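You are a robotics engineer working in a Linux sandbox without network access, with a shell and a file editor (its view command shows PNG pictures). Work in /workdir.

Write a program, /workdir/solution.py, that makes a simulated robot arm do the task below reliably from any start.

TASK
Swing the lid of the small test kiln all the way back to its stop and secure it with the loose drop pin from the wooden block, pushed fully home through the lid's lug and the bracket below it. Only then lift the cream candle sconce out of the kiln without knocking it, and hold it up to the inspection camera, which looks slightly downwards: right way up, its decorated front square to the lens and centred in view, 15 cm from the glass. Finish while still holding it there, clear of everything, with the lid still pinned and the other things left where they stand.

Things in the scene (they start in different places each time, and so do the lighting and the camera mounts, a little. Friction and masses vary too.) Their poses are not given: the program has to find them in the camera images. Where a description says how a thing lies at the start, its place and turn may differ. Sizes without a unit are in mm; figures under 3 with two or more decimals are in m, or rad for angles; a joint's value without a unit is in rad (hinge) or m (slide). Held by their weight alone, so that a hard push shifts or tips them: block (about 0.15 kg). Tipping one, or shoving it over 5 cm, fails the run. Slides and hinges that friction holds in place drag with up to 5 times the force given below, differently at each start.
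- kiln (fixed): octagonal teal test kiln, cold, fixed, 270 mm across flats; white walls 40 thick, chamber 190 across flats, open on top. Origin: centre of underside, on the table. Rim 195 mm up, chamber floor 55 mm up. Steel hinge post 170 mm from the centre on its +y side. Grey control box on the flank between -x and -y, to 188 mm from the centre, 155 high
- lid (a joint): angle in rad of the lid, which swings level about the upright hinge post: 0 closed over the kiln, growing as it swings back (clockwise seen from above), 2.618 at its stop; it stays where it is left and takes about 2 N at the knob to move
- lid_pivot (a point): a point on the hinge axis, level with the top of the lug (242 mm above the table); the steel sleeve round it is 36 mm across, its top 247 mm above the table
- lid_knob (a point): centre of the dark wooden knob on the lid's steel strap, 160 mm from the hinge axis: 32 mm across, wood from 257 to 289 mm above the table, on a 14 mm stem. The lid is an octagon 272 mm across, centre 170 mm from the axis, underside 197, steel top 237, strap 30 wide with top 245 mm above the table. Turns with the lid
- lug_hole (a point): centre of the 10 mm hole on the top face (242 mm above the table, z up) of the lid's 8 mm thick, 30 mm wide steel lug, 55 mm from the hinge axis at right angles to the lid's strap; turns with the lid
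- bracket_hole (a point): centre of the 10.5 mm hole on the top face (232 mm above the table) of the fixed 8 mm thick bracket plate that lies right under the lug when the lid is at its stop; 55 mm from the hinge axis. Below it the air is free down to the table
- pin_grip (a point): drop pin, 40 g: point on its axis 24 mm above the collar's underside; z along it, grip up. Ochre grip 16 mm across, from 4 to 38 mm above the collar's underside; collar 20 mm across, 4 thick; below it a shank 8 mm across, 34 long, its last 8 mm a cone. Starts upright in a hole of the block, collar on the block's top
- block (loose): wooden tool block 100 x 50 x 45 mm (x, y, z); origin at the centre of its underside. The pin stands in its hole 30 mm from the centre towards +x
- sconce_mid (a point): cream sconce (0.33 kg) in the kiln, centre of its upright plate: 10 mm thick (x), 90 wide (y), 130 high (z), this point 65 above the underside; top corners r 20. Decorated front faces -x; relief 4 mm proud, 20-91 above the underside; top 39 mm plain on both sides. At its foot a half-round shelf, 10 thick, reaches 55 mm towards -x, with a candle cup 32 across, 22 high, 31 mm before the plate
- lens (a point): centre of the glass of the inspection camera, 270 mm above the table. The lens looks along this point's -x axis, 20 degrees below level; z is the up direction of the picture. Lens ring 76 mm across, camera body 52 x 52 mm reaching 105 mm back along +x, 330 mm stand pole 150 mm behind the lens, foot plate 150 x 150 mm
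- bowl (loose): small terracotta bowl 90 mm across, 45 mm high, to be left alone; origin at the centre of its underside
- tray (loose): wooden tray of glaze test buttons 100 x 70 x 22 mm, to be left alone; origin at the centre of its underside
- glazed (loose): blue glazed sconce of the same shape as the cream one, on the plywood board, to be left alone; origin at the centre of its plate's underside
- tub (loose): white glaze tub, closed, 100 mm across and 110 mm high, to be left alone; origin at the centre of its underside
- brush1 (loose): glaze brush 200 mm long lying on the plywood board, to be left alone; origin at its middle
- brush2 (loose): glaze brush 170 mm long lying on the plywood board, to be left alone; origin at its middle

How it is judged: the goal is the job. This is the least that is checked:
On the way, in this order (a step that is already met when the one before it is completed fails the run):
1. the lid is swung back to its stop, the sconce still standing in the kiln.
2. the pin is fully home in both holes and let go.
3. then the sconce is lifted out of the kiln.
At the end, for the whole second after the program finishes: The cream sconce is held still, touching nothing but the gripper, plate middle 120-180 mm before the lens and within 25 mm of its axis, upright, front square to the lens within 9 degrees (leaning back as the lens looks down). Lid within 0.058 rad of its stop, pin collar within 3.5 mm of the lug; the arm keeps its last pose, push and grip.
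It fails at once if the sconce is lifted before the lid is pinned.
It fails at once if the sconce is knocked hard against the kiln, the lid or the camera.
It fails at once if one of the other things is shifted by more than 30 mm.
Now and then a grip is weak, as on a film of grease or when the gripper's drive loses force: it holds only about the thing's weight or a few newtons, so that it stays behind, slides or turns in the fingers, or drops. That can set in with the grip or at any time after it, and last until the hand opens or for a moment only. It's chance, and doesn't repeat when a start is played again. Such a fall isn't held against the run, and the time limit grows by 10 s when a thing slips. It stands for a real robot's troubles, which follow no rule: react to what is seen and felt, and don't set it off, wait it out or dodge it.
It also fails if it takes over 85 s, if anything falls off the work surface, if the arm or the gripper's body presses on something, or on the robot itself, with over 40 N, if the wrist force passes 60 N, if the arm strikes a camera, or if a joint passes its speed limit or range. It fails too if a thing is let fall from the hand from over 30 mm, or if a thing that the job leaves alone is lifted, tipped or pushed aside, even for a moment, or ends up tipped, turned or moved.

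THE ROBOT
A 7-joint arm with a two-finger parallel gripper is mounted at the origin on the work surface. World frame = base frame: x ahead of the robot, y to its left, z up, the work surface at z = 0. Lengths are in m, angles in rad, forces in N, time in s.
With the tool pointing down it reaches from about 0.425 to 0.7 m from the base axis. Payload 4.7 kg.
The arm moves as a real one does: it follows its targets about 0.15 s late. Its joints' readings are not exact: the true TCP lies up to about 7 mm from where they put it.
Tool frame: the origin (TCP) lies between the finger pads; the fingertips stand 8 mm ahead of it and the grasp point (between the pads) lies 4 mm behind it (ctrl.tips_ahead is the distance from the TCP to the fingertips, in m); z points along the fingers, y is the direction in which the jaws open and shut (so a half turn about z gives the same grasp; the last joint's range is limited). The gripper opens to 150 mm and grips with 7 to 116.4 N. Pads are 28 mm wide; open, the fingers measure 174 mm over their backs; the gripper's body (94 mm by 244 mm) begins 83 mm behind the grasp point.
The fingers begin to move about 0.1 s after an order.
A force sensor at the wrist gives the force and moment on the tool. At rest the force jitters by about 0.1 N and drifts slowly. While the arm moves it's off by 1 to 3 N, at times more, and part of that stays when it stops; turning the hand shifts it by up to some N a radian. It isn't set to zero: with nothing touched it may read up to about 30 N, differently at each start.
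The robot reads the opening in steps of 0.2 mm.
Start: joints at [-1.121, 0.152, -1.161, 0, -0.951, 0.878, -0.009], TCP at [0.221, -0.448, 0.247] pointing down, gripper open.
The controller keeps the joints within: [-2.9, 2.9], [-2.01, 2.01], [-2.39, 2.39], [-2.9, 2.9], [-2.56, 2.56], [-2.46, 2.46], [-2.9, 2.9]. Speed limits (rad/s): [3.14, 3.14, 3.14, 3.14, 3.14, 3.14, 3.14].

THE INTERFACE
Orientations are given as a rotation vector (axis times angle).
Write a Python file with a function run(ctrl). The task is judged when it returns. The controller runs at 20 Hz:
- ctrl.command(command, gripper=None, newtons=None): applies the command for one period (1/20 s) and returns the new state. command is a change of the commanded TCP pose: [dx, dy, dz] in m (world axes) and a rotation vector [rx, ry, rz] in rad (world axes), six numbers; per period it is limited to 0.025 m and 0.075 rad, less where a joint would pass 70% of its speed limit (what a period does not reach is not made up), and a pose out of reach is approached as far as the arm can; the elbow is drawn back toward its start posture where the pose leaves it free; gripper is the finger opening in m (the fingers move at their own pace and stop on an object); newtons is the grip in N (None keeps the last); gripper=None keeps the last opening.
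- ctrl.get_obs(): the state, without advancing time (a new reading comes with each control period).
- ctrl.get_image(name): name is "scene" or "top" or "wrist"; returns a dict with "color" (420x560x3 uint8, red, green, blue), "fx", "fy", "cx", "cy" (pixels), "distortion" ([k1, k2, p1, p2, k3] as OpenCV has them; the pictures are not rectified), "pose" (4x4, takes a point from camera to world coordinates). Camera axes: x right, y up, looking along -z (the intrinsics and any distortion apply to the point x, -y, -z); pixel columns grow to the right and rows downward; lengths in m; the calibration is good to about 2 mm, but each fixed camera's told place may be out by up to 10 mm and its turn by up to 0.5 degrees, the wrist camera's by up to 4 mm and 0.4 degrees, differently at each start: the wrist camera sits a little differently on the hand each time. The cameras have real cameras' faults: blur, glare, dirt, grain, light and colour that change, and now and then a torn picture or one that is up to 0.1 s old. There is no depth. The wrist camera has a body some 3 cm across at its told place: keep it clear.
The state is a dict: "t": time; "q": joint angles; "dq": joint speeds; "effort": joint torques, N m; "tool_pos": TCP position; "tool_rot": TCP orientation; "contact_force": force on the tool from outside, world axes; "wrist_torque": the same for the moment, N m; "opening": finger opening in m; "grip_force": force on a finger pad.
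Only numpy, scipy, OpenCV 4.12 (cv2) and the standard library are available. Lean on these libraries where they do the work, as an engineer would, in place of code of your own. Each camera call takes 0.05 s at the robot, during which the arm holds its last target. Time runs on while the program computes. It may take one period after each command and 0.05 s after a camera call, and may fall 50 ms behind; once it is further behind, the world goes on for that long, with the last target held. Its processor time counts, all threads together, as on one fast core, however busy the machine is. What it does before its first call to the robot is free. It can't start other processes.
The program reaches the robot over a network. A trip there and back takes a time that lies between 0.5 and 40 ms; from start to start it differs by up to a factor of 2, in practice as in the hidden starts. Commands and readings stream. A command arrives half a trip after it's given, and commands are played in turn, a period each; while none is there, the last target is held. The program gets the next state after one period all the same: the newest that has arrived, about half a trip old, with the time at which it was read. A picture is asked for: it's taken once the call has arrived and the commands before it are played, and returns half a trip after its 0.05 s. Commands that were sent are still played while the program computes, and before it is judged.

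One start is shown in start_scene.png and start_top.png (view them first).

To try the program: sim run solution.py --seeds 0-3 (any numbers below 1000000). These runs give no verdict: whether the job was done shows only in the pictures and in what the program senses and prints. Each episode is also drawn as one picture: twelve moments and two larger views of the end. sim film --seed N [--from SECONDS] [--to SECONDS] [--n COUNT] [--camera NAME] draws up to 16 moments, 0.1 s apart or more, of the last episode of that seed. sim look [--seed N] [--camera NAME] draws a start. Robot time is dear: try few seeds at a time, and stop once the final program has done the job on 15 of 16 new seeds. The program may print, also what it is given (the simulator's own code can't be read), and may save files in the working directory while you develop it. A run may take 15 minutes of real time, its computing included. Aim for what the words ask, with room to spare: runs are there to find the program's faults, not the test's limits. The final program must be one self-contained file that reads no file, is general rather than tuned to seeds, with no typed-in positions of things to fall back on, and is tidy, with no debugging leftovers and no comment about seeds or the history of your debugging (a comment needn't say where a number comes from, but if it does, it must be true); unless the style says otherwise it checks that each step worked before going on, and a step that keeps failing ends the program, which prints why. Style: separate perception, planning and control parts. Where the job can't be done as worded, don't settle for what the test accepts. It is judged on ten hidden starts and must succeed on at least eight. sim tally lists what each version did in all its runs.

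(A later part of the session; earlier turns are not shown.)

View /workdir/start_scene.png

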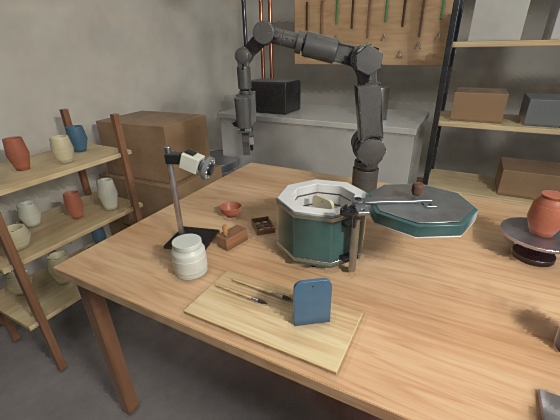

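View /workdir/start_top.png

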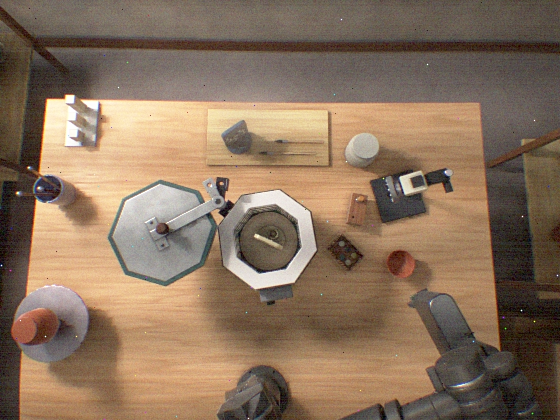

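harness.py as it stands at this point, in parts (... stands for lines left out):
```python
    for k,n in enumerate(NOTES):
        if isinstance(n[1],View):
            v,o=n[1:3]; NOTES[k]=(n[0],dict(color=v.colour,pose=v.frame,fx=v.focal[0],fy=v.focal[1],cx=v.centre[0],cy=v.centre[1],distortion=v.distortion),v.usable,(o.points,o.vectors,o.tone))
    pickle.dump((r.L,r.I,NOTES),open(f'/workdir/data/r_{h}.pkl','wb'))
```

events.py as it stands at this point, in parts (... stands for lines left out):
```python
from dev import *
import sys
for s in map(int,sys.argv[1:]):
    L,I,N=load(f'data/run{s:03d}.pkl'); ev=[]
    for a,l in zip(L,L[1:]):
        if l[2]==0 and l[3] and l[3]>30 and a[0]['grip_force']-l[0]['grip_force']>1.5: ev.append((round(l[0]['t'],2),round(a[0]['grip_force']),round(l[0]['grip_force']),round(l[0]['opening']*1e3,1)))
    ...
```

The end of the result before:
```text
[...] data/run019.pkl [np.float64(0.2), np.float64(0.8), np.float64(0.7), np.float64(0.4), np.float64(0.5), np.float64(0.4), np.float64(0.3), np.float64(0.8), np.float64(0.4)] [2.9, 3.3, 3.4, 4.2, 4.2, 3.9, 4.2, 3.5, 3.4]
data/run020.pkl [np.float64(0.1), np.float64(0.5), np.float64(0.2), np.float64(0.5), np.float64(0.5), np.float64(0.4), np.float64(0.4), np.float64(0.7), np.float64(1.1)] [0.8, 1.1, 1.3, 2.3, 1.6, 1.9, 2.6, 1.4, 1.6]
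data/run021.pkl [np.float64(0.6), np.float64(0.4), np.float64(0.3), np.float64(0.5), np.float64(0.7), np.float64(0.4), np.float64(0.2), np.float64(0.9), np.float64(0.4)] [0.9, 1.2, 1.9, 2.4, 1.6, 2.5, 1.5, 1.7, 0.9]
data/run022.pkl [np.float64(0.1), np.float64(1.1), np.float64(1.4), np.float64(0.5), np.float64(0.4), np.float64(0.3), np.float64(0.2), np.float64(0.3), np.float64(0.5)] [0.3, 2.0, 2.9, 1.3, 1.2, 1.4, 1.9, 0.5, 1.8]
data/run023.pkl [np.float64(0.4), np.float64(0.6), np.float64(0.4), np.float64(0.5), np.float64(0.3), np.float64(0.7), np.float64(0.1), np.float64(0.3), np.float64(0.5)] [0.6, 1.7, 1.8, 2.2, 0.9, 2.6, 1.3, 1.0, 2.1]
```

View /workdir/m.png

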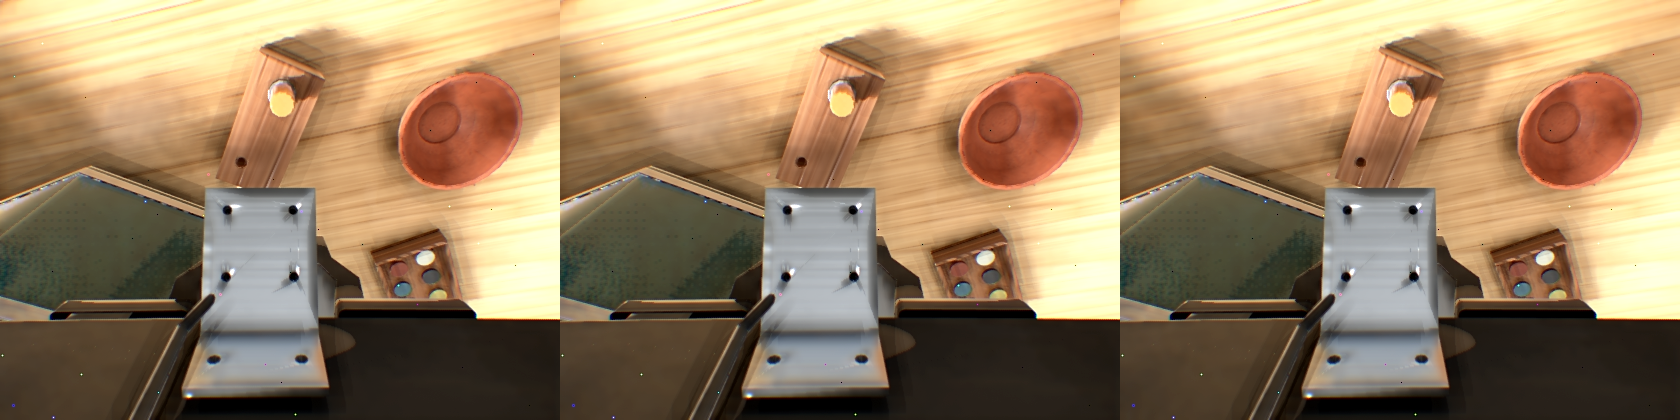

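```bash
cd /workdir; python3 - <<'E'
import re
a=open('part_a.py').read()
# ---- tidy and extend the shared part
a=a.replace("from copy import copy\n","")
i=a.index("    def reddened");j=a.index("    def project(self")
a=a[:i]+a[j:]
a=a.replace('''class StepFailed(Exception):
    """A step of the job did not work; the message says why."""
''','''class StepFailed(Exception):
    """A step of the job did not work; the message says why."""


class Setback(StepFailed):
    """A failure after which it is safe to open the hand and try again."""
''')
a=a.replace("def __init__(self, shot, frame=None, hidden=None):","def __init__(self, shot, frame=None, hidden=None, weights=GREY):").replace("np.float32([0.25, 0.5, 0.25])","np.float32(weights)")
a=a.replace("# ---------------------------------------------------------------- perception: matching\n","# ---------------------------------------------------------------- perception: matching\n\nGREY, BLUISH = (0.25, 0.5, 0.25), (0.0, 0.25, 0.75)\n\n")
a=a.replace('''def block_outline''','''def whole_pin_outline():
    parts = [(0.008, 0.004, PIN_TOP), (0.010, 0.0, 0.004), (0.004, -0.026, 0.0)]
    whole = joined([prism(arc(radius, count=12), low, high, EITHER, 0.002) for radius, low, high in parts])
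    return whole[np.abs(whole.points[:, 2] - 0.002) > 0.0025]


def block_outline''')
a=a.replace('''    """The pin's grip and collar, from the collar's underside."""
    return (prism(arc(0.008, count=20), 0.012, 0.038, EITHER, 0.003)
            + marking(arc(0.008, count=20), 0.038, EITHER, 0.003))''','''    """The upright pin's grip, from the collar's underside."""
    round_top = arc(0.0078, count=20)
    return prism(round_top, 0.012, PIN_TOP, EITHER, 0.003) + marking(round_top, PIN_TOP, EITHER, 0.003)''')
a=a.replace('''def pose(position=(0, 0, 0), rotation=np.eye(3)):
    matrix = np.eye(4)
    matrix[:3, :3], matrix[:3, 3] = rotation, position
    return matrix
''','''def pose(position=(0, 0, 0), rotation=(X, Y, Z)):
    matrix = np.eye(4)
    matrix[:3, :3], matrix[:3, 3] = rotation, position
    return matrix
''')
a=a.replace('''def lid_frame(''','''def angles(count, centre=0.0, half=np.pi):
    return centre + np.linspace(-half, half, count, endpoint=half < np.pi)


def level_distance(a, b):
    return np.linalg.norm(np.asarray(a)[..., :2] - np.asarray(b)[..., :2], axis=-1)


def box_points(low, high, step):
    axes = [np.linspace(a, b, int(np.ceil((b - a) / step)) + 1) for a, b in zip(low, high)]
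    points = np.stack(np.meshgrid(*axes), axis=-1).reshape(-1, 3)
    return points[np.any(np.isclose(points, low) | np.isclose(points, high), axis=1)]


def lid_frame(''')
i=a.index("def arc(");j=a.index("def rim_outline")
shapes=a[i:j]; a=a[:i]+a[j:]
a=a.replace("def box_points(",shapes+"def box_points(")
a=a.replace("# ---------------------------------------------------------------- perception: edge models",'''def finger_points(opening):
    """Points on the fingers in the tool frame, one finger after the other."""
    profile = [(0.0, 0.008), (0.012, 0.008), (0.012, -0.022), (0.022, -0.05), (0.03, -0.08), (0.0, -0.05)]
    return np.array([(x, sign * (opening / 2 + thick), z)
                     for sign in (1, -1) for x in (-0.014, 0.014) for thick, z in profile])


NOTHING = np.zeros((0, 3))
PIN_BODY = np.array([(0, 0, -PIN_SHANK), (0, 0, 0), (0, 0, PIN_TOP)])
SCONCE_BODY = np.vstack([box_points((-0.005, -0.045, 0), (0.005, 0.045, PLATE_HEIGHT), 0.045),
                         np.c_[arc(0.045, (-0.01, 0), np.pi / 2, 1.5 * np.pi, 5), np.zeros(5)]])


# ---------------------------------------------------------------- perception: edge models''')
a=a.replace("def level_model(outline):","def best_of(fits):\n    return max(fits, key=lambda fit: fit[1])\n\n\ndef level_model(outline):")
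open('final_a.py','w').write(a)

b=open('part_b.py').read()
keep=lambda n,m: b[b.index(n):b.index(m)]
out='''

# ---------------------------------------------------------------- perception: the things

RIM, FIXTURE, LID, LUG = rim_outline(), fixture_outline(), lid_outline(), lug_outline()
PIN, WHOLE_PIN, STAND, FINGERS = pin_outline(), whole_pin_outline(), stand_outline(), finger_outline()
BLOCK_WITH_PIN = block_outline() + PIN.at(pose((PIN_OFFSET, 0, BLOCK_TOP)))
PLATE, SCONCE = plate_outline(BRIGHT, 0.004), whole_sconce_outline(0.004)
SCONCE_FROM_ABOVE = PLATE[PLATE.points[:, 2] > 0.092] + shelf_outline()

# Parts of the hand that hide some of the wrist picture, in the tool frame.
CAMERA_BRACKET = np.array([(x, y, z) for y in (-0.015, 0.015) for x, z in ((-0.0628, -0.110), (-0.03, -0.130))])
FINGER_RAIL = np.array([(x, y, -0.087) for y in (-0.09, 0.09) for x in (-0.017, 0.03)])

# The part of the bench within the arm's reach, and a grid of cells over it.
WORK_CENTRE, WORK_HALF, CELL = (0.55, 0.0, 0.0), (0.30, 0.62), 0.002
GRID = np.stack(np.meshgrid(*(np.arange(c - h - 0.05, c + h + 0.05, CELL) for c, h in zip(WORK_CENTRE, WORK_HALF)),
                            [0.0], indexing="ij"), axis=-1)[:, :, 0]
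RED, YELLOW, OCHRE = np.float32([[1, -1, 0], [0, 1, -1], [1, 1, -1.5]])

# Ways to lie on a level surface, as turns from upright.
PIN_RESTS = [turn(-angle * Y) for angle in (np.pi / 2 + 0.06, np.pi / 2 - 0.23)]
SCONCE_RESTS = [np.eye(3), turn(np.pi / 2 * Y), turn(-(np.pi / 2 + 0.39) * Y)]


'''+keep("def kiln_model","def best_of")+keep("def find_kiln","def find_blocks")+'''def from_above(view, height):
    """The logarithm of the colours on the level plane at height, one value per grid cell."""
    return view.sample(np.log(view.colour.astype(np.float32) + view.floor), view.project(GRID + height * Z))


def blur(cells, size):
    return cv2.GaussianBlur(cells, (0, 0), size / CELL)


def block_cues(view):
    """(map, spot on the block, weight): an evenly reddish top, an ochre pin and a dark spare hole."""
    top = from_above(view, BLOCK_TOP)
    shade, redness = blur(top[..., 1], 0.0015), blur(top @ RED, 0.003)
    hole = np.min([cv2.morphologyEx(shade, cv2.MORPH_BLACKHAT, np.ones(shape, np.uint8))
                   for shape in ((1, 9), (9, 1))], axis=0)
    ochre = from_above(view, BLOCK_TOP + PIN_TOP) @ OCHRE
    pin = np.clip((blur(ochre, 0.003) - blur(ochre, 0.012)) / 0.12, -1, 1)
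    excess = redness - cv2.medianBlur(np.uint8(np.clip(redness * 400, 0, 255)), 91) / np.float32(400)
    red = np.clip(np.minimum(excess, 0.25 - excess) / 0.05, -2, 1)
    rough = cv2.morphologyEx(shade, cv2.MORPH_GRADIENT, cv2.getStructuringElement(cv2.MORPH_ELLIPSE, (7, 7)))
    wood, bench = blur(red - np.clip(rough / 0.3, 0, 2), 0.004), -blur(np.clip(red, 0, 1), 0.004)
    inside = [(-0.035, -0.012), (-0.01, -0.012), (-0.01, 0.012), (0.005, 0), (-0.02, -0.005)]
    outside = [(-0.07, 0), (0.07, 0), *rectangle(-0.02, 0.02, -0.045, 0.045)]
    return ([(pin, (PIN_OFFSET, 0), 1.0), (np.clip(hole / 0.25, 0, 1), SPARE_HOLE, 1.0)]
            + [(wood, spot, 0.2) for spot in inside] + [(bench, spot, 0.1) for spot in outside])


def find_blocks(view, count=3):
    """Likely places of the block in the overhead view, the best first."""
    cues, border, yaws = block_cues(view), 40, angles(72)
    inner = GRID[border:-border, border:-border]
    rows, columns, _ = inner.shape
    scores = np.zeros((len(yaws), rows, columns), np.float32)
    for score, yaw in zip(scores, yaws):
        for cells, spot, weight in cues:
            i, j, _ = np.round(apply(level_pose(0, 0, 0, yaw), (*spot, 0)) / CELL).astype(int) + border
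            score += weight * cells[i:i + rows, j:j + columns]
    best, places = scores.max(axis=0), []
    for _ in range(count):
        i, j = np.unravel_index(np.argmax(best), best.shape)
        places.append(np.r_[inner[i, j], yaws[np.argmax(scores[:, i, j])]])
        best[level_distance(inner, inner[i, j]) < 0.05] = -np.inf
    return places


def find_clutter(view):
    """(distance map, height) for the reddish low things and for the pale or dark taller ones."""
    redness = blur(from_above(view, 0.03) @ RED, 0.004)
    excess = redness - np.percentile(redness, 60)
    return [(cv2.distanceTransform(np.uint8(free), cv2.DIST_L2, 3) * CELL, height)
            for free, height in ((excess < 0.07, 0.05), (excess > -0.12, 0.115))]


def find_fallen(before, after, colour, size, near, spread):
    """The point on the bench, round about near, where a spot of this colour and size is new."""
    old, new = (blur(from_above(view, 0.01) @ colour, size / 3) for view in (before, after))
    old = np.maximum(cv2.dilate(old - np.median(old), np.ones((5, 5), np.uint8)), 0)
    gain = (new - np.median(new) - old) * np.exp(-0.5 * (level_distance(GRID, near) / spread) ** 2)
    return GRID[np.unravel_index(np.argmax(gain), gain.shape)] + 0.01 * Z


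def locate(view, outline, place, half, yaw_half, cell, z_spread):
    """A level thing's place from a close view, given about where it is."""
    yaws = angles(2 * int(np.ceil(yaw_half / 0.08)) + 1, place[3], yaw_half)
    return best_of([refine([view], level_model(outline), guess, (0.005, 0.005, z_spread, 0.1))
                    for guess in search(view, outline, place[:3], half, yaws, cell, 2)])


'''+keep("def locate_kiln","def locate_sconce")+'''def ochre_lead(view, point):
    """How much yellower the picture is at point than round about it."""
    logs = np.log(view.colour.astype(np.float32) + view.floor)
    spot, around = (view.sample(logs, view.project(point + np.c_[arc(radius), np.zeros(16)])[None]) @ YELLOW
                    for radius in (0.004, 0.018))
    return np.median(spot) - np.median(around)


def locate_pin_in_block(view, block):
    """The pose of the collar's underside; no support unless an ochre pin stands there."""
    place, block_support = locate(view, BLOCK_WITH_PIN, block, 0.035, 0.32, 0.002, 0.0004)
    foot = apply(level_pose(*place), (PIN_OFFSET, 0, BLOCK_TOP))
    offset, support = refine([view], lambda offset: PIN.at(pose(foot + offset)),
                             (0, 0, 0), (0.001, 0.001, 1e-5), (2, 2))
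    present = ochre_lead(view, foot + offset + PIN_TOP * Z) > 0.05
    return pose(foot + offset), present * (block_support + support) / 2


def locate_pin_in_lug(view, hinge):
    """How far the collar stands above the lug (from a slanting view), and the lid's angle."""
    hinge, _ = refine([view], kiln_model, hinge, (0.003, 0.003, 0.001, 0.01, 0.02), (4, 3, 2))
    hole = apply(lid_frame(hinge, hinge[4]), (LUG_ARM, 0, LUG_TOP))
    offset, support = best_of([refine([view], lambda offset: PIN.at(pose(hole + offset)), (0, 0, height),
                                      (0.0004, 0.0004, 0.006), (3, 2, 2)) for height in (0, 0.008, 0.016, 0.024)])
    present = ochre_lead(view, hole + offset + PIN_TOP * Z) > 0.05
    return (offset[2], hinge[4]), present * support


def locate_sconce_in_kiln(view, floor):
    """The pose of the upright sconce (centre of the plate's underside) on the kiln's floor."""
    place, support = best_of([refine([view], level_model(SCONCE_FROM_ABOVE), guess, (0.005, 0.005, 0.001, 0.1))
                              for guess in search(view, SCONCE_FROM_ABOVE, floor, 0.065, angles(72), 0.002, 3)])
    return level_pose(*place), support


def locate_lying(view, outline, rests, point, half):
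    """The pose of a thing that rests in one of the given ways on the surface at point."""
    fits = []
    for rotation in rests:
        points = outline.points @ rotation.T
        rest = pose(-np.r_[points[:, :2].mean(axis=0), points[:, 2].min()], rotation)

        def frame(place, rest=rest):
            return level_pose(*place[:4]) @ pose(rotation=turn((*place[4:], 0))) @ rest

        for guess in search(view, outline.at(rest), point, half, angles(60), 0.0015, 2):
            place, support = refine([view], lambda place, frame=frame: outline.at(frame(place)), (*guess, 0, 0),
                                    (0.005, 0.005, 0.002, 0.1, 0.02, 0.02))
            fits.append((frame(place), support))
    return best_of(fits)


'''+keep("def slipped","def pin_height")+b[b.index("def calibrate_mount"):]
out=out.replace('''    def shot(self, name, count=3):
        """The median of a few pictures, which removes a torn or stale one and much of the grain."""
        shots = [self.ctrl.get_image(name) for _ in range(count)]''','''    def shot(self, name):
        """The median of three pictures, which removes a torn or stale one and much of the grain."""
        shots = [self.ctrl.get_image(name) for _ in range(3)]''')
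out=out.replace("def wrist(self, opening, shot=None):\n        shot = shot or self.shot(\"wrist\")","def wrist(self, opening, weights=GREY):\n        shot = self.shot(\"wrist\")").replace("@ self.mount, hidden)","@ self.mount, hidden, weights)")
open('final_b.py','w').write(out)

c=open('part_c.py').read()
keep=lambda n,m: c[c.index(n):c.index(m)]
out=c[:c.index("def reachable")].replace("TRANSIT_GAP = 0.025","TRANSIT_GAP, CLUTTER_TOP = 0.025, 0.11")
out=out.replace("\n\ndef hand_pose",'''HAND_BODY = np.vstack([box_points((-0.047, -0.122, -0.21), (0.047, 0.122, -0.087), 0.045),
                       box_points((-0.095, -0.018, -0.215), (-0.060, 0.018, -0.175), 0.04),
                       box_points((-0.065, -0.018, -0.16), (-0.064, 0.018, -0.085), 0.04),
                       *[np.c_[arc(0.05, count=6), np.full(6, z)] for z in (-0.25, -0.30, -0.35)]])


def hand_pose''',1)
out+='''class Obstacles:
    """The tall things on the bench as boxes and upright tubes.

    The hand's body stays above all small things, unless a map of them (clutter) is given."""

    def __init__(self, hinge, stand, clutter=None):
        kiln, lid = kiln_frame(hinge), lid_frame(hinge, hinge[4])
        self.clutter = clutter
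        self.tubes = [(kiln[:3, 3], 0.095, 0.147, RIM_TOP),
                      (apply(lid, HINGE_OFFSET * Y), -1, 0.148, 0.246),
                      (apply(lid, KNOB_ARM * Y), -1, KNOB_RADIUS, 0.289),
                      (apply(lid, LUG_ARM * X), -1, 0.025, LUG_TOP + PIN_TOP),
                      (hinge, -1, 0.02, 0.248),
                      (apply(level_pose(*stand), 0.15 * X), -1, 0.05, 0.335)]
        self.boxes = [(lens_frame(stand) @ pose(0.012 * X), (0.013, 0.038, 0.038)),
                      (lens_frame(stand) @ pose(0.075 * X), (0.055, 0.028, 0.034)),
                      (kiln @ level_pose(0, 0, 0, -0.75 * np.pi) @ pose((0.16, 0, 0.075)), (0.03, 0.045, 0.08))]

    def distance(self, points):
        gaps = []
        for centre, inner, outer, top in self.tubes:
            radius = np.hypot(points[..., 0] - centre[0], points[..., 1] - centre[1])
            side, above = np.maximum(radius - outer, inner - radius), points[..., 2] - top
            gaps.append(np.where((side > 0) & (above > 0), np.hypot(side, above), np.maximum(side, above)))
        for frame, half in self.boxes:
            beyond = np.abs((points - frame[:3, 3]) @ frame[:3, :3]) - half
            gaps.append(np.linalg.norm(np.maximum(beyond, 0), axis=-1) + np.minimum(beyond.max(axis=-1), 0))
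        for distances, top in self.clutter or ():
            cells = np.clip(((points - GRID[0, 0])[..., :2] / CELL).astype(int), 0, np.array(distances.shape) - 1)
            gaps.append(np.maximum(distances[cells[..., 0], cells[..., 1]], points[..., 2] - top))
        return np.min(gaps, axis=0)

    def gap(self, frames, extra):
        """Least distance from the hand's body and the extra tool-frame points, for each pose."""
        points = np.vstack([HAND_BODY, extra]) @ frames[:, :3, :3].transpose(0, 2, 1) + frames[:, None, :3, 3]
        floor = points[:, :len(HAND_BODY), 2].min(axis=1) - (0.0 if self.clutter else CLUTTER_TOP - 0.01)
        return np.minimum(self.distance(points).min(axis=1), floor)

    def penalty(self, frames, extra):
        """The cost of each pose: infinite if out of reach or in collision, else higher if tight."""
        roll, spare = wrist_roll(frames)
        reachable = (np.abs(roll) < ROLL_LIMIT) & (spare > REACH_SPARE) & (spare < 0.48)
        gap = np.zeros(len(frames))
        if reachable.any():
            gap[reachable] = self.gap(frames[reachable], extra)
        return np.where(gap > 0.002, 150 * np.maximum(TRANSIT_GAP + 0.005 - gap, 0), np.inf)


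def lowest(frames, points):
    """The height of the lowest of the tool-frame points, for each pose."""
    return (frames[..., 2, :3] @ points.T).min(axis=-1) + frames[..., 2, 3]


'''+keep("def to_track","def route")+'''def route(start, goal, obstacles, extra, speed, ramp):
    """The shortest of some ways from start to goal that keeps clear of the obstacles."""
    ways = [[start, goal]]
    for height in (0.20, 0.27, 0.33, 0.38, 0.43):
        for slanted in (False, True):
            up, over = (raised(frame, height, unit(Z - slanted * 3 * frame[:3, 2])) for frame in (start, goal))
            inner = [shifted(frame, -0.10 * heading(azimuth(frame[:3, 3]))) for frame in (up, over)]
            ways += [[start, up, goal], [start, over, goal], [start, up, over, goal], [start, up, *inner, over, goal]]

    def length(way):
        return round(sum(np.linalg.norm(b[:3, 3] - a[:3, 3]) for a, b in zip(way, way[1:])), 4)

    ends = np.array([start, goal])
    end_gaps, end_heights = obstacles.gap(ends, extra), lowest(ends, extra)
    best, best_margin = None, -0.012
    for _, way in sorted({length(way): way for way in ways}.items()):
        frames = trajectory(way, speed, ramp)
        roll, spare = wrist_roll(frames)
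        if np.abs(roll).max() > ROLL_LIMIT + 0.04 or spare.min() < REACH_SPARE / 3:
            continue
        checked = frames[::2]
        away = np.linalg.norm(checked[:, None, :3, 3] - ends[:, :3, 3], axis=-1)
        wanted_gap = np.minimum((end_gaps - 0.002 + 0.15 * away).min(axis=1), TRANSIT_GAP)
        near_end = level_distance(checked[:, None, :3, 3], ends[:, :3, 3]) < 0.10
        wanted_height = np.minimum(np.where(near_end, end_heights - 0.01, np.inf).min(axis=1), CLUTTER_TOP + 0.01)
        margin = min((obstacles.gap(checked, extra) - wanted_gap).min(), (lowest(checked, extra) - wanted_height).min())
        if margin >= 0:
            return frames
        if margin > best_margin:
            best, best_margin = frames, margin
    if best is None:
        raise StepFailed("there is no clear way for the arm")
    return best


def cheapest(options, costs, obstacles, extra):
    """The hand pose with the least cost, counting reach and clearance."""
    costs = np.asarray(costs) + obstacles.penalty(np.array(options), extra)
    if np.isinf(costs.min()):
        raise StepFailed("there is no reachable and clear pose for the hand")
    return options[np.argmin(costs)]


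def viewpoint(point, distance, mount, obstacles, extra, yaw, tilt):
    """A hand pose near yaw and tilt whose camera has point in the free upper part of its picture."""
    sight = unit(mount[:3, :3] @ [0, 0.25, -1])
    options, costs = [], []
    for turned in angles(16):
        for tilted in (0, 0.12, 0.24, 0.36, -0.12, -0.24):
            frame = hand_pose((0, 0, 0), yaw + turned, tilt + tilted)
            for back in (0, 0.04, 0.08, 0.14):
                options.append(shifted(frame, point - apply(frame, mount[:3, 3] + (distance + back) * sight)))
                costs.append(abs(turned) + 2 * abs(tilted) + 10 * back)
    return cheapest(options, costs, obstacles, extra)


@dataclass
class Grasp:
    hand: np.ndarray
    width: float
    cost: float
    on_surface: bool = False

    @property
    def opening(self):
        return self.width + 0.028


def kept_above(hand, surface):
    """The hand pose, raised if need be to keep the fingertips above the surface."""
    return shifted(hand, max(surface + 0.001 - lowest(hand, finger_points(0.0)), 0) * Z)


def pin_grasps(pin):
    """Grasps on the pin's grip: from above if it stands, from above and behind if it lies."""
    grip = apply(pin, PIN_GRIP * Z)
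    if pin[2, 2] > 0.9:
        return [Grasp(hand_pose(grip, azimuth(grip) + turned, tilt), PIN_WIDTH, 0.4 * abs(turned) + 1.5 * abs(tilt))
                for tilt in np.radians([0, 8, 14, 20, 26, 32, -8, -14, -20, -26]) for turned in angles(24)]
    surface, to_tip = pin[2, 3] - 0.010, azimuth(-pin[:3, 2])
    point = apply(pin, (PIN_GRIP + 0.002) * Z)
    return [Grasp(kept_above(hand_pose(point, to_tip + flip, tilt * np.cos(flip)), surface),
                  PIN_WIDTH, abs(tilt - 0.75), True) for flip in (0, np.pi) for tilt in (0.55, 0.65, 0.75, 0.85)]


def sconce_grasps(sconce):
    """Grasps on the plain top of the plate: by its faces if it stands, by its side edges if it lies."""
    if sconce[2, 2] > 0.9:
        return [Grasp(sconce @ hand_pose(PLATE_GRASP * Z, yaw), PLATE_THICKNESS, 0) for yaw in (np.pi / 2, -np.pi / 2)]
    surface = apply(sconce, SCONCE_BODY)[:, 2].min()
    hands = [sconce @ hand_pose(0.095 * Z, yaw, side * tilt)
             for yaw in (0, np.pi) for side in (1, -1) for tilt in (0.6, 0.75, 0.9, 1.05, 1.2)]
    return [Grasp(kept_above(hand, surface), PLATE_WIDTH, 1 + hand[2, 2], True) for hand in hands if hand[2, 2] < -0.65]


def plan_transfer(thing, body, grasps, goals, obstacles, lift):
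    """The cheapest grasp on the thing, and the goal to go with it.

    goals are (pose of the thing, cost, height above it from which it is approached)."""
    poses, goal_costs, heights = (np.array(column) for column in zip(*goals))
    above = np.array([pose(height * Z) for height in heights])
    hands, fingers = np.array([grasp.hand for grasp in grasps]), finger_points(grasps[0].opening)
    costs = np.array([grasp.cost for grasp in grasps]) + np.maximum(
        obstacles.penalty(hands, fingers), obstacles.penalty(pose(lift * Z) @ hands, fingers))
    best, best_cost = None, np.inf
    for index in np.argsort(costs):
        if costs[index] >= best_cost:
            break
        in_hand = np.linalg.inv(hands[index]) @ thing
        ends = poses @ np.linalg.inv(in_hand)
        extra = apply(in_hand, body)
        totals = (costs[index] + goal_costs + 0.1 * np.abs(wrist_roll(ends)[0])
                  + 0.1 * np.maximum(obstacles.penalty(ends, extra), obstacles.penalty(above @ ends, extra)))
        if totals.min() < best_cost:
            best, best_cost = (grasps[index], np.argmin(totals)), totals.min()
    if best is None:
        raise StepFailed("there is no reachable and clear grasp")
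    return best


'''+c[c.index("# ---------------------------------------------------------------- control"):]
out=out.replace('''class GripLost(Exception):
    """The thing in the hand is gone."""


''','').replace("raise GripLost",'raise Setback("it slipped out of the fingers")')
out=out.replace('''    def plumb(self, goal, speed, limit):
        """Move straight up or down to goal, feeling for contact until the arm has caught up."""
        frames = trajectory([self.target, goal], speed, ramp=0.3)
        return self.follow([*frames, goal, goal, goal], limit)''','''    def reach(self, goal, speed, limit):
        """Move straight to goal, feeling for contact until the arm has caught up; True if it got there."""
        return self.follow([*trajectory([self.target, goal], speed, 0.3), goal, goal, goal], limit)''')
out=out.replace("def feel_down(self, lowest, speed, limit):\n        \"\"\"Go down to the height lowest,","def feel_down(self, height, speed, limit):\n        \"\"\"Go down to height,").replace("self.target[2, 3] > lowest","self.target[2, 3] > height")
out=out.replace("START_POSE = pose(","# The pose that the controller holds when the program starts.\nSTART_POSE = pose(")
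open('final_c.py','w').write(out)
a=open('final_a.py').read()
a=a.replace("PIN_GRIP, PIN_SHANK, PIN_TOP = 0.026, 0.034, 0.038","PIN_WIDTH, PIN_GRIP, PIN_SHANK, PIN_TOP = 0.016, 0.026, 0.034, 0.038").replace("PLATE_HEIGHT = 0.130","PLATE_THICKNESS, PLATE_WIDTH, PLATE_HEIGHT, PLATE_GRASP = 0.010, 0.090, 0.130, 0.116")
open('final_a.py','w').write(a)
E
cat > final_d.py <<'E'


# ---------------------------------------------------------------- the job

PIN_FORCE, SCONCE_FORCE = 40.0, 80.0
FAST, CARRYING = 0.45, 0.25
ATTEMPTS = 4


class Job:
    def __init__(self, ctrl):
        self.arm, self.eyes = Arm(ctrl), Eyes(ctrl)
        self.overhead = self.hinge = self.stand = self.blocks = self.hole = self.clutter = None
        self.held = NOTHING

    def say(self, text):
        print(f"{self.arm.state['t']:5.1f} s  {text}")

    @property
    def obstacles(self):
        return Obstacles(self.hinge, self.stand, self.clutter)

    @property
    def extra(self):
        """The points that move with the hand's body: the fingers and the thing they hold."""
        return np.vstack([finger_points(max(self.arm.opening, 0.02)), self.held])

    @property
    def bench_level(self):
        """The height at which the joint readings put the bench."""
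        return (self.hinge[2] + self.stand[2]) / 2

    # Moves that all steps share.

    def travel(self, goal, speed=FAST, ramp=0.5, tolerance=0.0035):
        self.arm.tare()
        if not self.arm.follow(route(self.arm.target, goal, self.obstacles, self.extra, speed, ramp), 30.0):
            raise StepFailed("the hand met something on its way")
        self.arm.settle(tolerance)

    def point_camera(self, point, distance, tilt=0.0, turned=0.0):
        self.travel(viewpoint(point, distance, self.eyes.mount, self.obstacles, self.extra,
                              azimuth(point) + turned, tilt), tolerance=0.006)

    def inspect(self, point, distance, fit, enough, tilt=0.0, turns=(0.0, 0.6, -0.6), weights=GREY):
        """What fit makes of a wrist view of point, from other sides if need be; None if never clear."""
        for turned in turns:
            self.point_camera(point, distance, tilt, turned)
            result, support = fit(self.eyes.wrist(self.arm.state["opening"], weights))
            if support > enough:
                return result
        return None

    def take(self, thing, body, grasp, newtons):
        """Grasp the thing; returns its pose in the hand."""
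        arm = self.arm
        arm.opening = grasp.opening
        self.travel(shifted(grasp.hand, 0.045 * Z))
        arm.tare()
        if not arm.reach(shifted(grasp.hand, grasp.on_surface * 0.008 * Z), 0.1, 8.0):
            raise Setback("the fingers met something on their way down")
        arm.settle(0.0015)
        if grasp.on_surface:
            arm.tare()
            arm.feel_down(grasp.hand[2, 3] - 0.005, 0.015, 3.0)
            arm.glide(shifted(arm.target, 0.0015 * Z), 0.05, 0.1)
        along_pads = apply(np.linalg.inv(grasp.hand), arm.frame[:3, 3]) * (X + Z)
        for _ in range(2):
            if arm.grip(grasp.width, newtons):
                in_hand = pose(-along_pads) @ np.linalg.inv(grasp.hand) @ thing
                self.held = apply(in_hand, body)
                return in_hand
            self.say("the grip is weak or empty")
            arm.fingers(grasp.opening)
        raise Setback("the fingers get no firm grip")

    def lift(self, waypoints, speed):
        """Lift the held thing, and put it straight back if the grip weakens on the way."""
        arm = self.arm
        start = arm.target
        arm.tare()
        frames = trajectory([start, *waypoints], speed, 0.6)
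        if arm.follow(frames, 15.0, until=lambda: arm.grip_is_weak):
            return
        self.lower(start)
        raise Setback("the grip weakened or the thing caught while lifting")

    def lower(self, hand):
        """Stand the held thing down; it may hang lower in the fingers than hand allows for."""
        arm = self.arm
        arm.glide(shifted(hand, (arm.target[2, 3] - hand[2, 3]) * Z), 0.1, 0.2)
        arm.tare()
        if arm.target[2, 3] < hand[2, 3] + 0.03 or arm.reach(shifted(hand, 0.03 * Z), 0.15, 8.0):
            arm.feel_down(hand[2, 3] - 0.006, 0.025, 5.0)

    def let_go(self):
        arm = self.arm
        arm.fingers(min(max(arm.state["opening"] + 0.028, 0.04), 0.15))
        self.held = NOTHING
        arm.glide(raised(arm.target, min(arm.target[2, 3] + 0.045, 0.36), Z), 0.2)

    def search_bench(self, colour, size, near, spread):
        """Park the arm and find a fallen thing from above; returns the point on the bench behind it."""
        self.travel(START_POSE, tolerance=0.02)
        view = self.eyes.fixed("top")
        view.frame = self.overhead.frame
        self.clutter = self.clutter or find_clutter(self.overhead)
        return find_fallen(self.overhead, view, colour, size, near, spread)

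    # Finding the things.

    def survey(self):
        for _ in range(ATTEMPTS):
            self.overhead = self.eyes.fixed("top")
            (self.hinge, kiln), (self.stand, stand) = find_kiln(self.overhead), find_stand(self.overhead)
            if kiln > 0.25 and stand > 0.4:
                break
        else:
            raise StepFailed("the overhead camera shows no kiln or no inspection camera")
        self.arm.step()
        shots = [self.eyes.shot("wrist")]
        self.arm.step()
        self.eyes.told_mount = self.eyes.mount = np.linalg.inv(self.arm.frame) @ shots[0]["pose"]
        camera = apply(lens_frame(self.stand), 0.05 * X)
        self.point_camera(camera, 0.27, 0.12)
        self.eyes.mount, support = calibrate_mount([*shots, self.eyes.shot("wrist")], self.eyes.told_mount)
        if support < 0.4:
            raise StepFailed("the wrist camera does not show the fingers")
        stand = self.inspect(camera, 0.27, lambda view: locate(view, STAND, self.stand, 0.03, 0.08, 0.003, 0.004),
                             0.35, 0.12)
        if stand is None:
            raise StepFailed("the wrist camera does not show the inspection camera")
        self.overhead.frame = shifted(self.overhead.frame, (stand - self.stand)[:3] * (X + Y))
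        self.stand, self.blocks = stand, find_blocks(self.overhead)
        self.say("found the kiln and the inspection camera")

    # Step 1: the lid.

    def look_at_hinge(self):
        def fit(view):
            hinge, support = locate_kiln(view, self.hinge)
            hole, lug_support = locate_lug_hole(view, hinge)
            return (hinge, hole), min(support, lug_support)

        found = self.inspect(apply(lid_frame(self.hinge, LID_STOP), (0.03, 0, LUG_TOP)), 0.29, fit, 0.38, 0.24)
        if found is None:
            raise StepFailed("the wrist camera does not show the hinge")
        self.hinge, self.hole = found

    def push_lid(self):
        """Push the knob round with the closed fingers until the force rises at the stop."""
        arm, hinge = self.arm, self.hinge

        def pusher(angle):
            lid = lid_frame(hinge, angle)
            return hand_pose(apply(lid, (-KNOB_RADIUS - 0.016, KNOB_ARM, 0.277)), azimuth(lid[:3, 0]), 0.2)

        angle, speed, drags = hinge[4] - 0.012 / KNOB_ARM, 0.0, []
        self.travel(shifted(pusher(angle), 0.04 * Z), tolerance=0.004)
        arm.tare()
        if arm.reach(pusher(angle), 0.12, 10.0):
            arm.wait(0.1)
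            arm.tare()
            while angle < LID_STOP + 0.14:
                wanted = 0.07 if hinge[4] + 0.02 < angle < LID_STOP - 0.04 else 0.02
                speed += np.clip(wanted - speed, -0.015, 0.01)
                angle += speed * PERIOD / KNOB_ARM
                arm.step(pusher(angle))
                push = -arm.force @ lid_frame(hinge, angle)[:3, 0]
                if hinge[4] + 0.1 < angle < LID_STOP - 0.02:
                    drags.append(push)
                if push > 26 or (angle > LID_STOP - 0.02 and push > 7 + (np.median(drags) if drags else 10)):
                    break
            arm.glide(pusher(angle - 0.08), 0.1)
        arm.glide(shifted(arm.target, -0.04 * arm.target[:3, 2]), 0.25)
        self.hinge = np.r_[hinge[:4], min(angle, LID_STOP)]

    def open_lid(self):
        self.arm.opening, self.arm.newtons = 0.0, 20.0
        self.look_at_hinge()
        for _ in range(ATTEMPTS):
            self.push_lid()
            self.look_at_hinge()
            if self.hinge[4] > LID_STOP - 0.025:
                self.say(f"the lid is at its stop ({self.hinge[4]:.3f} rad)")
                return
        raise StepFailed("the lid does not reach its stop")

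    # Step 2: the pin.

    def pin_in_block(self):
        for turned in (0.0, 0.6):
            for block in self.blocks:
                block = np.r_[block[:2], self.bench_level, block[3]]
                pin = self.inspect(apply(level_pose(*block), (0.01, 0, BLOCK_TOP)), 0.28,
                                   lambda view, block=block: locate_pin_in_block(view, block), 0.4, turns=[turned])
                if pin is not None:
                    self.blocks = [block]
                    return pin
        return None

    def fallen_pin(self, near):
        point, eye = self.search_bench(YELLOW, 0.012, near, 0.35), self.overhead.eye
        lid, kiln = apply(lid_frame(self.hinge, LID_STOP), HINGE_OFFSET * Y), kiln_frame(self.hinge)[:3, 3]
        surface = np.r_[point[:2], self.bench_level]
        for centre, top in ((kiln, RIM_TOP), (lid, 0.237)):
            higher = eye + (point - eye) * (top + 0.008 - eye[2]) / (point - eye)[2]
            if level_distance(higher, centre) < 0.14:
                surface = np.r_[higher[:2], top + self.hinge[2]]
        return self.inspect(surface, 0.27, lambda view: locate_lying(view, WHOLE_PIN, PIN_RESTS, surface, 0.045),
                            0.5, weights=BLUISH)

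    def find_pin(self, lost_at):
        pin = None
        if lost_at is None or level_distance(lost_at, self.blocks[0]) < 0.07:
            pin = self.pin_in_block()
        if pin is None and lost_at is not None:
            pin = self.fallen_pin(lost_at)
        if pin is None:
            raise StepFailed("the pin is not to be seen where the hand can take it")
        return pin

    def insert_pin(self, home):
        """Feel the held pin into the lug; returns how far short of the hand pose home it stopped."""
        arm = self.arm
        self.travel(shifted(home, (PIN_SHANK + 0.025) * Z))
        arm.tare()
        arm.reach(shifted(home, (PIN_SHANK + 0.005) * Z), 0.04, 5.0)
        # A pin that has turned between the pads is off along them, so the search reaches farthest that way.
        along = unit(np.cross(home[:3, 1], Z))
        offsets = [(0, 0), *arc(0.0045, count=6), *[(side * far, 0) for far in (0.009, 0.014, 0.019) for side in (1, -1)]]
        for a, b in offsets:
            if a or b or arm.force[2] > 3:
                arm.glide(shifted(arm.target, 0.007 * Z), 0.05, 0.1)
                arm.glide(shifted(home, a * along + b * home[:3, 1] + (arm.target - home)[2, 3] * Z), 0.05, 0.1)
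            arm.settle(0.001)
            arm.tare()
            arm.feel_down(home[2, 3] - 0.015, 0.024, 7.0)
            short = arm.frame[2, 3] - home[2, 3]
            if short < PIN_SHANK - 0.013:
                return short
            self.say("the pin missed the hole")
        raise StepFailed("the pin does not find the hole")

    def carry_pin(self, pin):
        """Bring the pin to the lug and push it in; returns how far short of home it stopped."""
        over = PIN_SHANK + 0.025
        goals = [(level_pose(*(self.hole + over * Z), yaw), 0.0, 0.0) for yaw in angles(24)]
        grasp, goal = plan_transfer(pin, PIN_BODY[1:], pin_grasps(pin), goals, self.obstacles, 0.05)
        in_hand = self.take(pin, PIN_BODY, grasp, PIN_FORCE)
        self.lift([shifted(self.arm.target, 0.022 * Z)], 0.08)
        if not self.arm.reach(shifted(self.arm.target, (0.07 if grasp.on_surface else 0.028) * Z), 0.12, 15.0):
            raise StepFailed("the pin is caught")
        return self.insert_pin(shifted(goals[goal][0], -over * Z) @ np.linalg.inv(in_hand))

    def press_pin(self):
        """Press on the pin's top with the closed fingers; returns how high its collar then stands."""
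        arm = self.arm
        arm.opening, arm.newtons = 0.0, 20.0
        top = self.hole + PIN_TOP * Z
        tilts = (0.0, 0.06, 0.12, 0.18)
        hands = [hand_pose(top, azimuth(top), tilt) @ pose(-0.012 * Z) for tilt in tilts]
        hover = cheapest([shifted(hand, 0.03 * Z) for hand in hands], tilts, self.obstacles, self.extra)
        self.travel(hover, tolerance=0.002)
        arm.tare()
        arm.feel_down(hover[2, 3] - 0.038, 0.025, 10.0)
        height = arm.frame[2, 3] - (hover[2, 3] - 0.03)
        arm.glide(hover, 0.2)
        return height

    def pin_is_home(self, short):
        """Look at the pin in the lug, and press it down if it looks or felt (short) high."""
        seen = self.inspect(self.hole + 0.02 * Z, 0.27, lambda view: locate_pin_in_lug(view, self.hinge),
                            0.33, 0.45, turns=(0.0, 0.6))
        if seen is None:
            return False
        height, lid_angle = seen
        if lid_angle < LID_STOP - 0.05:
            raise StepFailed("the lid has left its stop")
        if (height < 0.005 and short < 0.0025) or any(self.press_pin() < 0.003 for _ in range(2)):
            return True
        raise StepFailed("the pin does not go fully home")

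    def pin_lid(self):
        lost_at = None
        for _ in range(ATTEMPTS):
            self.arm.opening = 0.044
            pin, short = self.find_pin(lost_at), np.inf
            try:
                short = self.carry_pin(pin)
            except Setback as setback:
                self.say(f"pin: {setback}")
            lost_at = self.arm.frame[:3, 3]
            self.let_go()
            if level_distance(lost_at, self.hole) < 0.04 and self.pin_is_home(short):
                self.clutter = None
                self.say("the pin is home")
                return
        raise StepFailed("the pin keeps slipping")

    # Step 3: the sconce.

    @property
    def kiln_floor(self):
        return apply(kiln_frame(self.hinge), KILN_FLOOR * Z)

    @property
    def show_pose(self):
        """The sconce's pose before the lens."""
        return lens_frame(self.stand) @ pose(-SHOW_DISTANCE * X, turn(np.pi * Z)) @ pose(-PLATE_HEIGHT / 2 * Z)

    def standing_places(self, near):
        """Goals that stand the sconce up in the kiln or, where there is a map of it, on the bench."""
        spots = [(self.kiln_floor, 0.17)]
        if self.clutter:
            spots += [(np.r_[spot, self.bench_level], 0.09)
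                      for spot in [near[:2], *arc(0.06, near[:2], count=8), *arc(0.13, near[:2], count=12)]]
        return [(level_pose(*spot, self.stand[3] + np.pi + turned) @ pose(0.01 * X),
                 5 + abs(turned) + 5 * level_distance(spot, near), above)
                for spot, above in spots for turned in angles(8)]

    def find_sconce(self, last_at):
        floor, sconce = self.kiln_floor, None
        if level_distance(last_at, floor) < 0.14:
            sconce = self.inspect(floor + PLATE_HEIGHT * Z, 0.29, lambda view: locate_sconce_in_kiln(view, floor), 0.5)
        if sconce is None:
            point = np.r_[self.search_bench(-RED, 0.04, last_at, 0.15)[:2], self.bench_level]
            sconce = self.inspect(point, 0.36, lambda view: locate_lying(view, SCONCE, SCONCE_RESTS, point, 0.06),
                                  0.45, weights=BLUISH)
        if sconce is None:
            raise StepFailed("the sconce is not to be seen where the hand can take it")
        return sconce

    def lift_sconce(self, sconce):
        hand, floor = self.arm.target, self.kiln_floor
        if level_distance(sconce[:3, 3], floor) > 0.1:
            self.lift([shifted(hand, 0.11 * Z)], 0.12)
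            return
        to_middle = (floor - apply(sconce, -0.01 * X)) * (X + Y)
        self.lift([shifted(hand, 0.02 * Z), shifted(hand, to_middle + 0.08 * Z),
                   shifted(hand, to_middle + 0.165 * Z)], 0.12)

    def stand_sconce(self, goal, in_hand):
        place, _, above = goal
        hand = place @ np.linalg.inv(in_hand)
        self.travel(shifted(hand, above * Z), CARRYING, 0.7)
        self.lower(hand)

    def look_at_grip(self, in_hand):
        """The sconce's slip (slide, turn) in the fingers, from the wrist and scene cameras."""
        views, side = [self.eyes.wrist(self.arm.state["opening"])], self.eyes.fixed("scene")
        if align_with_stand(side, self.stand) > 0.3:
            views.append(side)
        self.arm.step()
        slip, support = measure_slip(views, self.arm.frame, in_hand)
        return slip if support > 0.25 else None

    def present(self, in_hand):
        """Hold the sconce before the lens, making up for slip. Returns its pose in the hand if it
        keeps slipping, and None once it is steady there."""
        believed = in_hand
        for _ in range(ATTEMPTS):
            self.held = apply(believed, SCONCE_BODY)
            self.travel(self.show_pose @ np.linalg.inv(believed), CARRYING, 0.7, 0.003)
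            first, slip = self.look_at_grip(believed), self.look_at_grip(believed)
            if first is None or slip is None:
                self.say("the sconce is hard to see in the fingers")
                continue
            steady = np.all(np.abs(slip - first) < (0.004, 0.02))
            if steady and slip[0] < 0.008 and abs(slip[1]) < 0.05:
                self.arm.wait(0.1)
                return None
            self.say(f"the sconce has slid {slip[0] * 1000:.0f} mm and turned {np.degrees(slip[1]):.0f} degrees")
            if slip[0] > 0.008 or abs(slip[1]) > 0.05:
                believed = slipped(believed, (max(slip[0], 0), slip[1]))
            if not steady and self.arm.grip_is_weak:
                break
        return believed

    def carry_sconce(self, sconce):
        """Take the sconce to the lens; False if it was stood down for a better grip instead."""
        goals = [(self.show_pose, 0.0, 0.0), *self.standing_places(sconce[:3, 3])]
        grasp, goal = plan_transfer(sconce, SCONCE_BODY, sconce_grasps(sconce), goals, self.obstacles, 0.165)
        in_hand = self.take(sconce, SCONCE_BODY, grasp, SCONCE_FORCE)
        self.lift_sconce(sconce)
        if goal == 0:
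            in_hand = self.present(in_hand)
            if in_hand is None:
                return True
            self.clutter = self.clutter or find_clutter(self.overhead)
            goals = self.standing_places(self.show_pose[:3, 3])
            held = Grasp(self.arm.target, grasp.width, 0)
            _, goal = plan_transfer(held.hand @ in_hand, SCONCE_BODY, [held], goals, self.obstacles, 0.0)
        self.say("standing the sconce down for a new grip")
        self.stand_sconce(goals[goal], in_hand)
        return False

    def show_sconce(self):
        last_at = self.kiln_floor
        for _ in range(ATTEMPTS + 1):
            self.arm.opening = 0.04
            sconce = self.find_sconce(last_at)
            try:
                if self.carry_sconce(sconce):
                    self.say("the sconce is held before the lens")
                    return
            except Setback as setback:
                self.say(f"sconce: {setback}")
            last_at = self.arm.frame[:3, 3]
            self.let_go()
        raise StepFailed("the sconce keeps slipping")


def run(ctrl):
    job = Job(ctrl)
    try:
        job.survey()
        job.open_lid()
        job.pin_lid()
        job.show_sconce()
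    except StepFailed as failure:
        job.say(f"stopped: {failure}")
E
cat > harness.py <<'E'


NOTES=[]; _T=[0]
class _Rec:
    def __init__(s,c): s.c=c; s.L=[]; s.I=[]; s.tips_ahead=c.tips_ahead; s.t0=None; s.fired=None
    def command(s,d,gripper=None,newtons=None):
        o=s.c.get_obs()
        if FAULT:
            force,delay,kind=FAULT[s.h%len(FAULT)]
            if s.t0 is None and newtons==force and o['grip_force']>.95*force: s.t0=o['t']
            if s.fired is None and s.t0 is not None and o['t']>s.t0+delay and gripper==0 and newtons==force: s.fired=o['t']; s.w=o['opening']; print('INJECT',force,delay,kind,o['t'],o['tool_pos'])
            if s.fired is not None and o['t']<s.fired+.35 and kind=='drop': gripper=s.w+.008
        o=s.c.command(d,gripper=gripper,newtons=newtons); s.L.append((o,np.array(d),gripper,newtons)); _T[0]=o['t']
        if FAULT and kind=='weak' and s.fired is not None and o['t']<s.fired+.6: o=dict(o,grip_force=o['grip_force']*.5)
        return o
    def get_obs(s): return s.c.get_obs()
    def get_image(s,n):
        i=s.c.get_image(n); s.I.append((n,s.c.get_obs(),i)); s.h=int(abs(s.I[0][2]['pose'][0,3])*1e6); return i
def _spy(name,outline,vi=0):
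    f=globals()[name]
    def g(*a):
        r=f(*a); vs=a[0] if isinstance(a[0],list) else [a[0]]
        for v in vs: NOTES.append((name.replace('locate_',''),v,outline(r[0],a)))
        x=r[0]
        if isinstance(x,np.ndarray) and x.shape==(4,4): x=np.r_[x[:3,3],azimuth(x[:3,0]),x[2,2]]
        if VERBOSE: print(f'        [{_T[0]:.1f} {name} {np.array(x)} {r[1]:.2f}]')
        return r
    globals()[name]=g
_spy('locate',lambda r,a:a[1].at(level_pose(*r)))
_spy('locate_kiln',lambda r,a:kiln_model(r))
_spy('locate_pin_in_block',lambda r,a:PIN.at(r))
_spy('locate_pin_in_lug',lambda r,a:PIN.at(lid_frame(a[1],a[1][4])@pose((LUG_ARM,0,LUG_TOP+r[0]))))
_spy('locate_sconce_in_kiln',lambda r,a:SCONCE_FROM_ABOVE.at(r))
_spy('locate_lying',lambda r,a:a[1].at(r))
_spy('measure_slip',lambda r,a:SCONCE.at(a[1]@slipped(a[2],r)))
def _say(cls,name):
    f=getattr(cls,name)
    def g(s,*a):
        r=f(s,*a); print(f'        [{_T[0]:.1f} {name} {np.round(r,4)}]'); return r
    setattr(cls,name,g)
_say(Job,'insert_pin');_say(Job,'press_pin');_say(Job,'search_bench')
_run=run
def run(ctrl):
    import pickle,hashlib,traceback
    np.set_printoptions(precision=4,suppress=True,linewidth=170)
    r=_Rec(ctrl)
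    try: _run(r)
    except Exception: print(traceback.format_exc())
    h=hashlib.md5(r.I[0][2]['pose'].tobytes()).hexdigest()[:6]
    print('LOG',h,'t=%.1f'%ctrl.get_obs()['t'])
    for k,(n,v,o) in enumerate(NOTES):
        NOTES[k]=(n,dict(color=v.colour,pose=v.frame,fx=v.focal[0],fy=v.focal[1],cx=v.centre[0],cy=v.centre[1],distortion=v.distortion),v.usable,(o.points,o.vectors,o.tone))
    pickle.dump((r.L,r.I,NOTES),open(f'/workdir/data/r_{h}.pkl','wb'))
E
cat > mk.sh <<'E'
#!/bin/bash
cd /workdir; [ -f final_a.py ] && cat final_[abcd].py > solution.py
(cat solution.py; echo; echo "FAULT=${1:-[]}; VERBOSE=${2:-1}"; cat harness.py; echo "$3") > dev_run.py
E
chmod +x mk.sh; ./mk.sh; cat > t7.py <<'E'
from solution import *
import solution as S
from dev import load,tile
import time
top=load('data/top.pkl')
for s in range(24):
    L,I,N=load(f'data/run{s:03d}.pkl'); r=[]
    for n in N:
        if not isinstance(n[1],dict): continue
        v=View(n[1],None,n[2]==0); P=n[3][0]
        if n[0]=='block':
            b=top[s][2].copy(); b[2]=-.0015; p,q=locate_pin_in_block(v,b); r.append(('blk',round(q,2),round(float(ochre_lead(v,apply(p,PIN_TOP*Z))),2),round(float(ochre_lead(v,apply(level_pose(*p[:3,3],b[3]),(-.03,0,0)))),2)))
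        if n[0]=='home':
            c=P[P[:,2]>P[:,2].max()-1e-4].mean(0); r.append(('home',round(float(ochre_lead(v,c)),2)))
        if n[0]=='hinge' and len(r)==0 and s>6:
            pass
    print(s,r)
out=[]
for s in (0,2,9,11,16,18):
    D=load(f'data/s{s:03d}.pkl'); v=View(D['top'][0]); c=find_clutter(v); im=np.uint8(np.clip(np.exp(from_above(v,.03))-v.floor,0,255))[...,::-1].copy()
    im[c[0][0]==0,1]=255; im[c[1][0]==0,0]=255; out.append(im[::-1,::-1])
tile(out,3)
E
python3 t7.py
```

View /workdir/m.png

```text
0 [('blk', np.float64(0.7), 0.11, 0.01), ('home', 0.22)]
1 [('blk', np.float64(0.7), 0.24, 0.06), ('home', 0.22)]
2 [('blk', np.float64(0.67), 0.13, 0.02), ('home', 0.17)]
3 [('blk', np.float64(0.66), 0.15, -0.02), ('home', 0.3)]
4 [('blk', np.float64(0.6), 0.17, -0.0), ('home', 0.27)]
5 [('blk', np.float64(0.77), 0.22, 0.0), ('home', 0.35)]
6 [('blk', np.float64(0.67), 0.07, 0.02), ('home', 0.26)]
7 [('blk', np.float64(0.59), 0.21, -0.02), ('home', 0.26)]
8 [('blk', np.float64(0.64), 0.18, -0.01), ('home', 0.28)]
9 [('blk', np.float64(0.68), 0.21, 0.02), ('home', 0.27)]
10 [('blk', np.float64(0.62), 0.19, 0.0), ('home', 0.24)]
11 [('blk', np.float64(0.67), 0.12, 0.0), ('home', 0.26)]
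12 [('blk', np.float64(0.47), 0.13, -0.04), ('home', 0.15)]
13 [('blk', np.float64(0.66), 0.15, 0.0), ('home', 0.15)]
14 [('blk', np.float64(0.72), 0.24, -0.02), ('home', 0.12)]
15 [('blk', np.float64(0.73), 0.15, -0.0), ('home', 0.01)]
16 [('blk', np.float64(0.6), 0.16, -0.03), ('home', 0.51)]
17 [('blk', np.float64(0.69), 0.09, -0.06), ('home', 0.27)]
18 [('blk', np.float64(0.66), 0.19, 0.0), ('home', 0.19)]
19 [('blk', np.float64(0.64), 0.16, -0.02), ('home', 0.37)]
20 [('blk', np.float64(0.62), 0.2, -0.01), ('home', 0.31)]
21 [('blk', np.float64(0.56), 0.19, -0.04), ('home', 0.41)]
22 [('blk', np.float64(0.67), 0.17, -0.03), ('home', 0.26)]
23 [('blk', np.float64(0.64), 0.16, -0.0), ('home', 0.22)]
```

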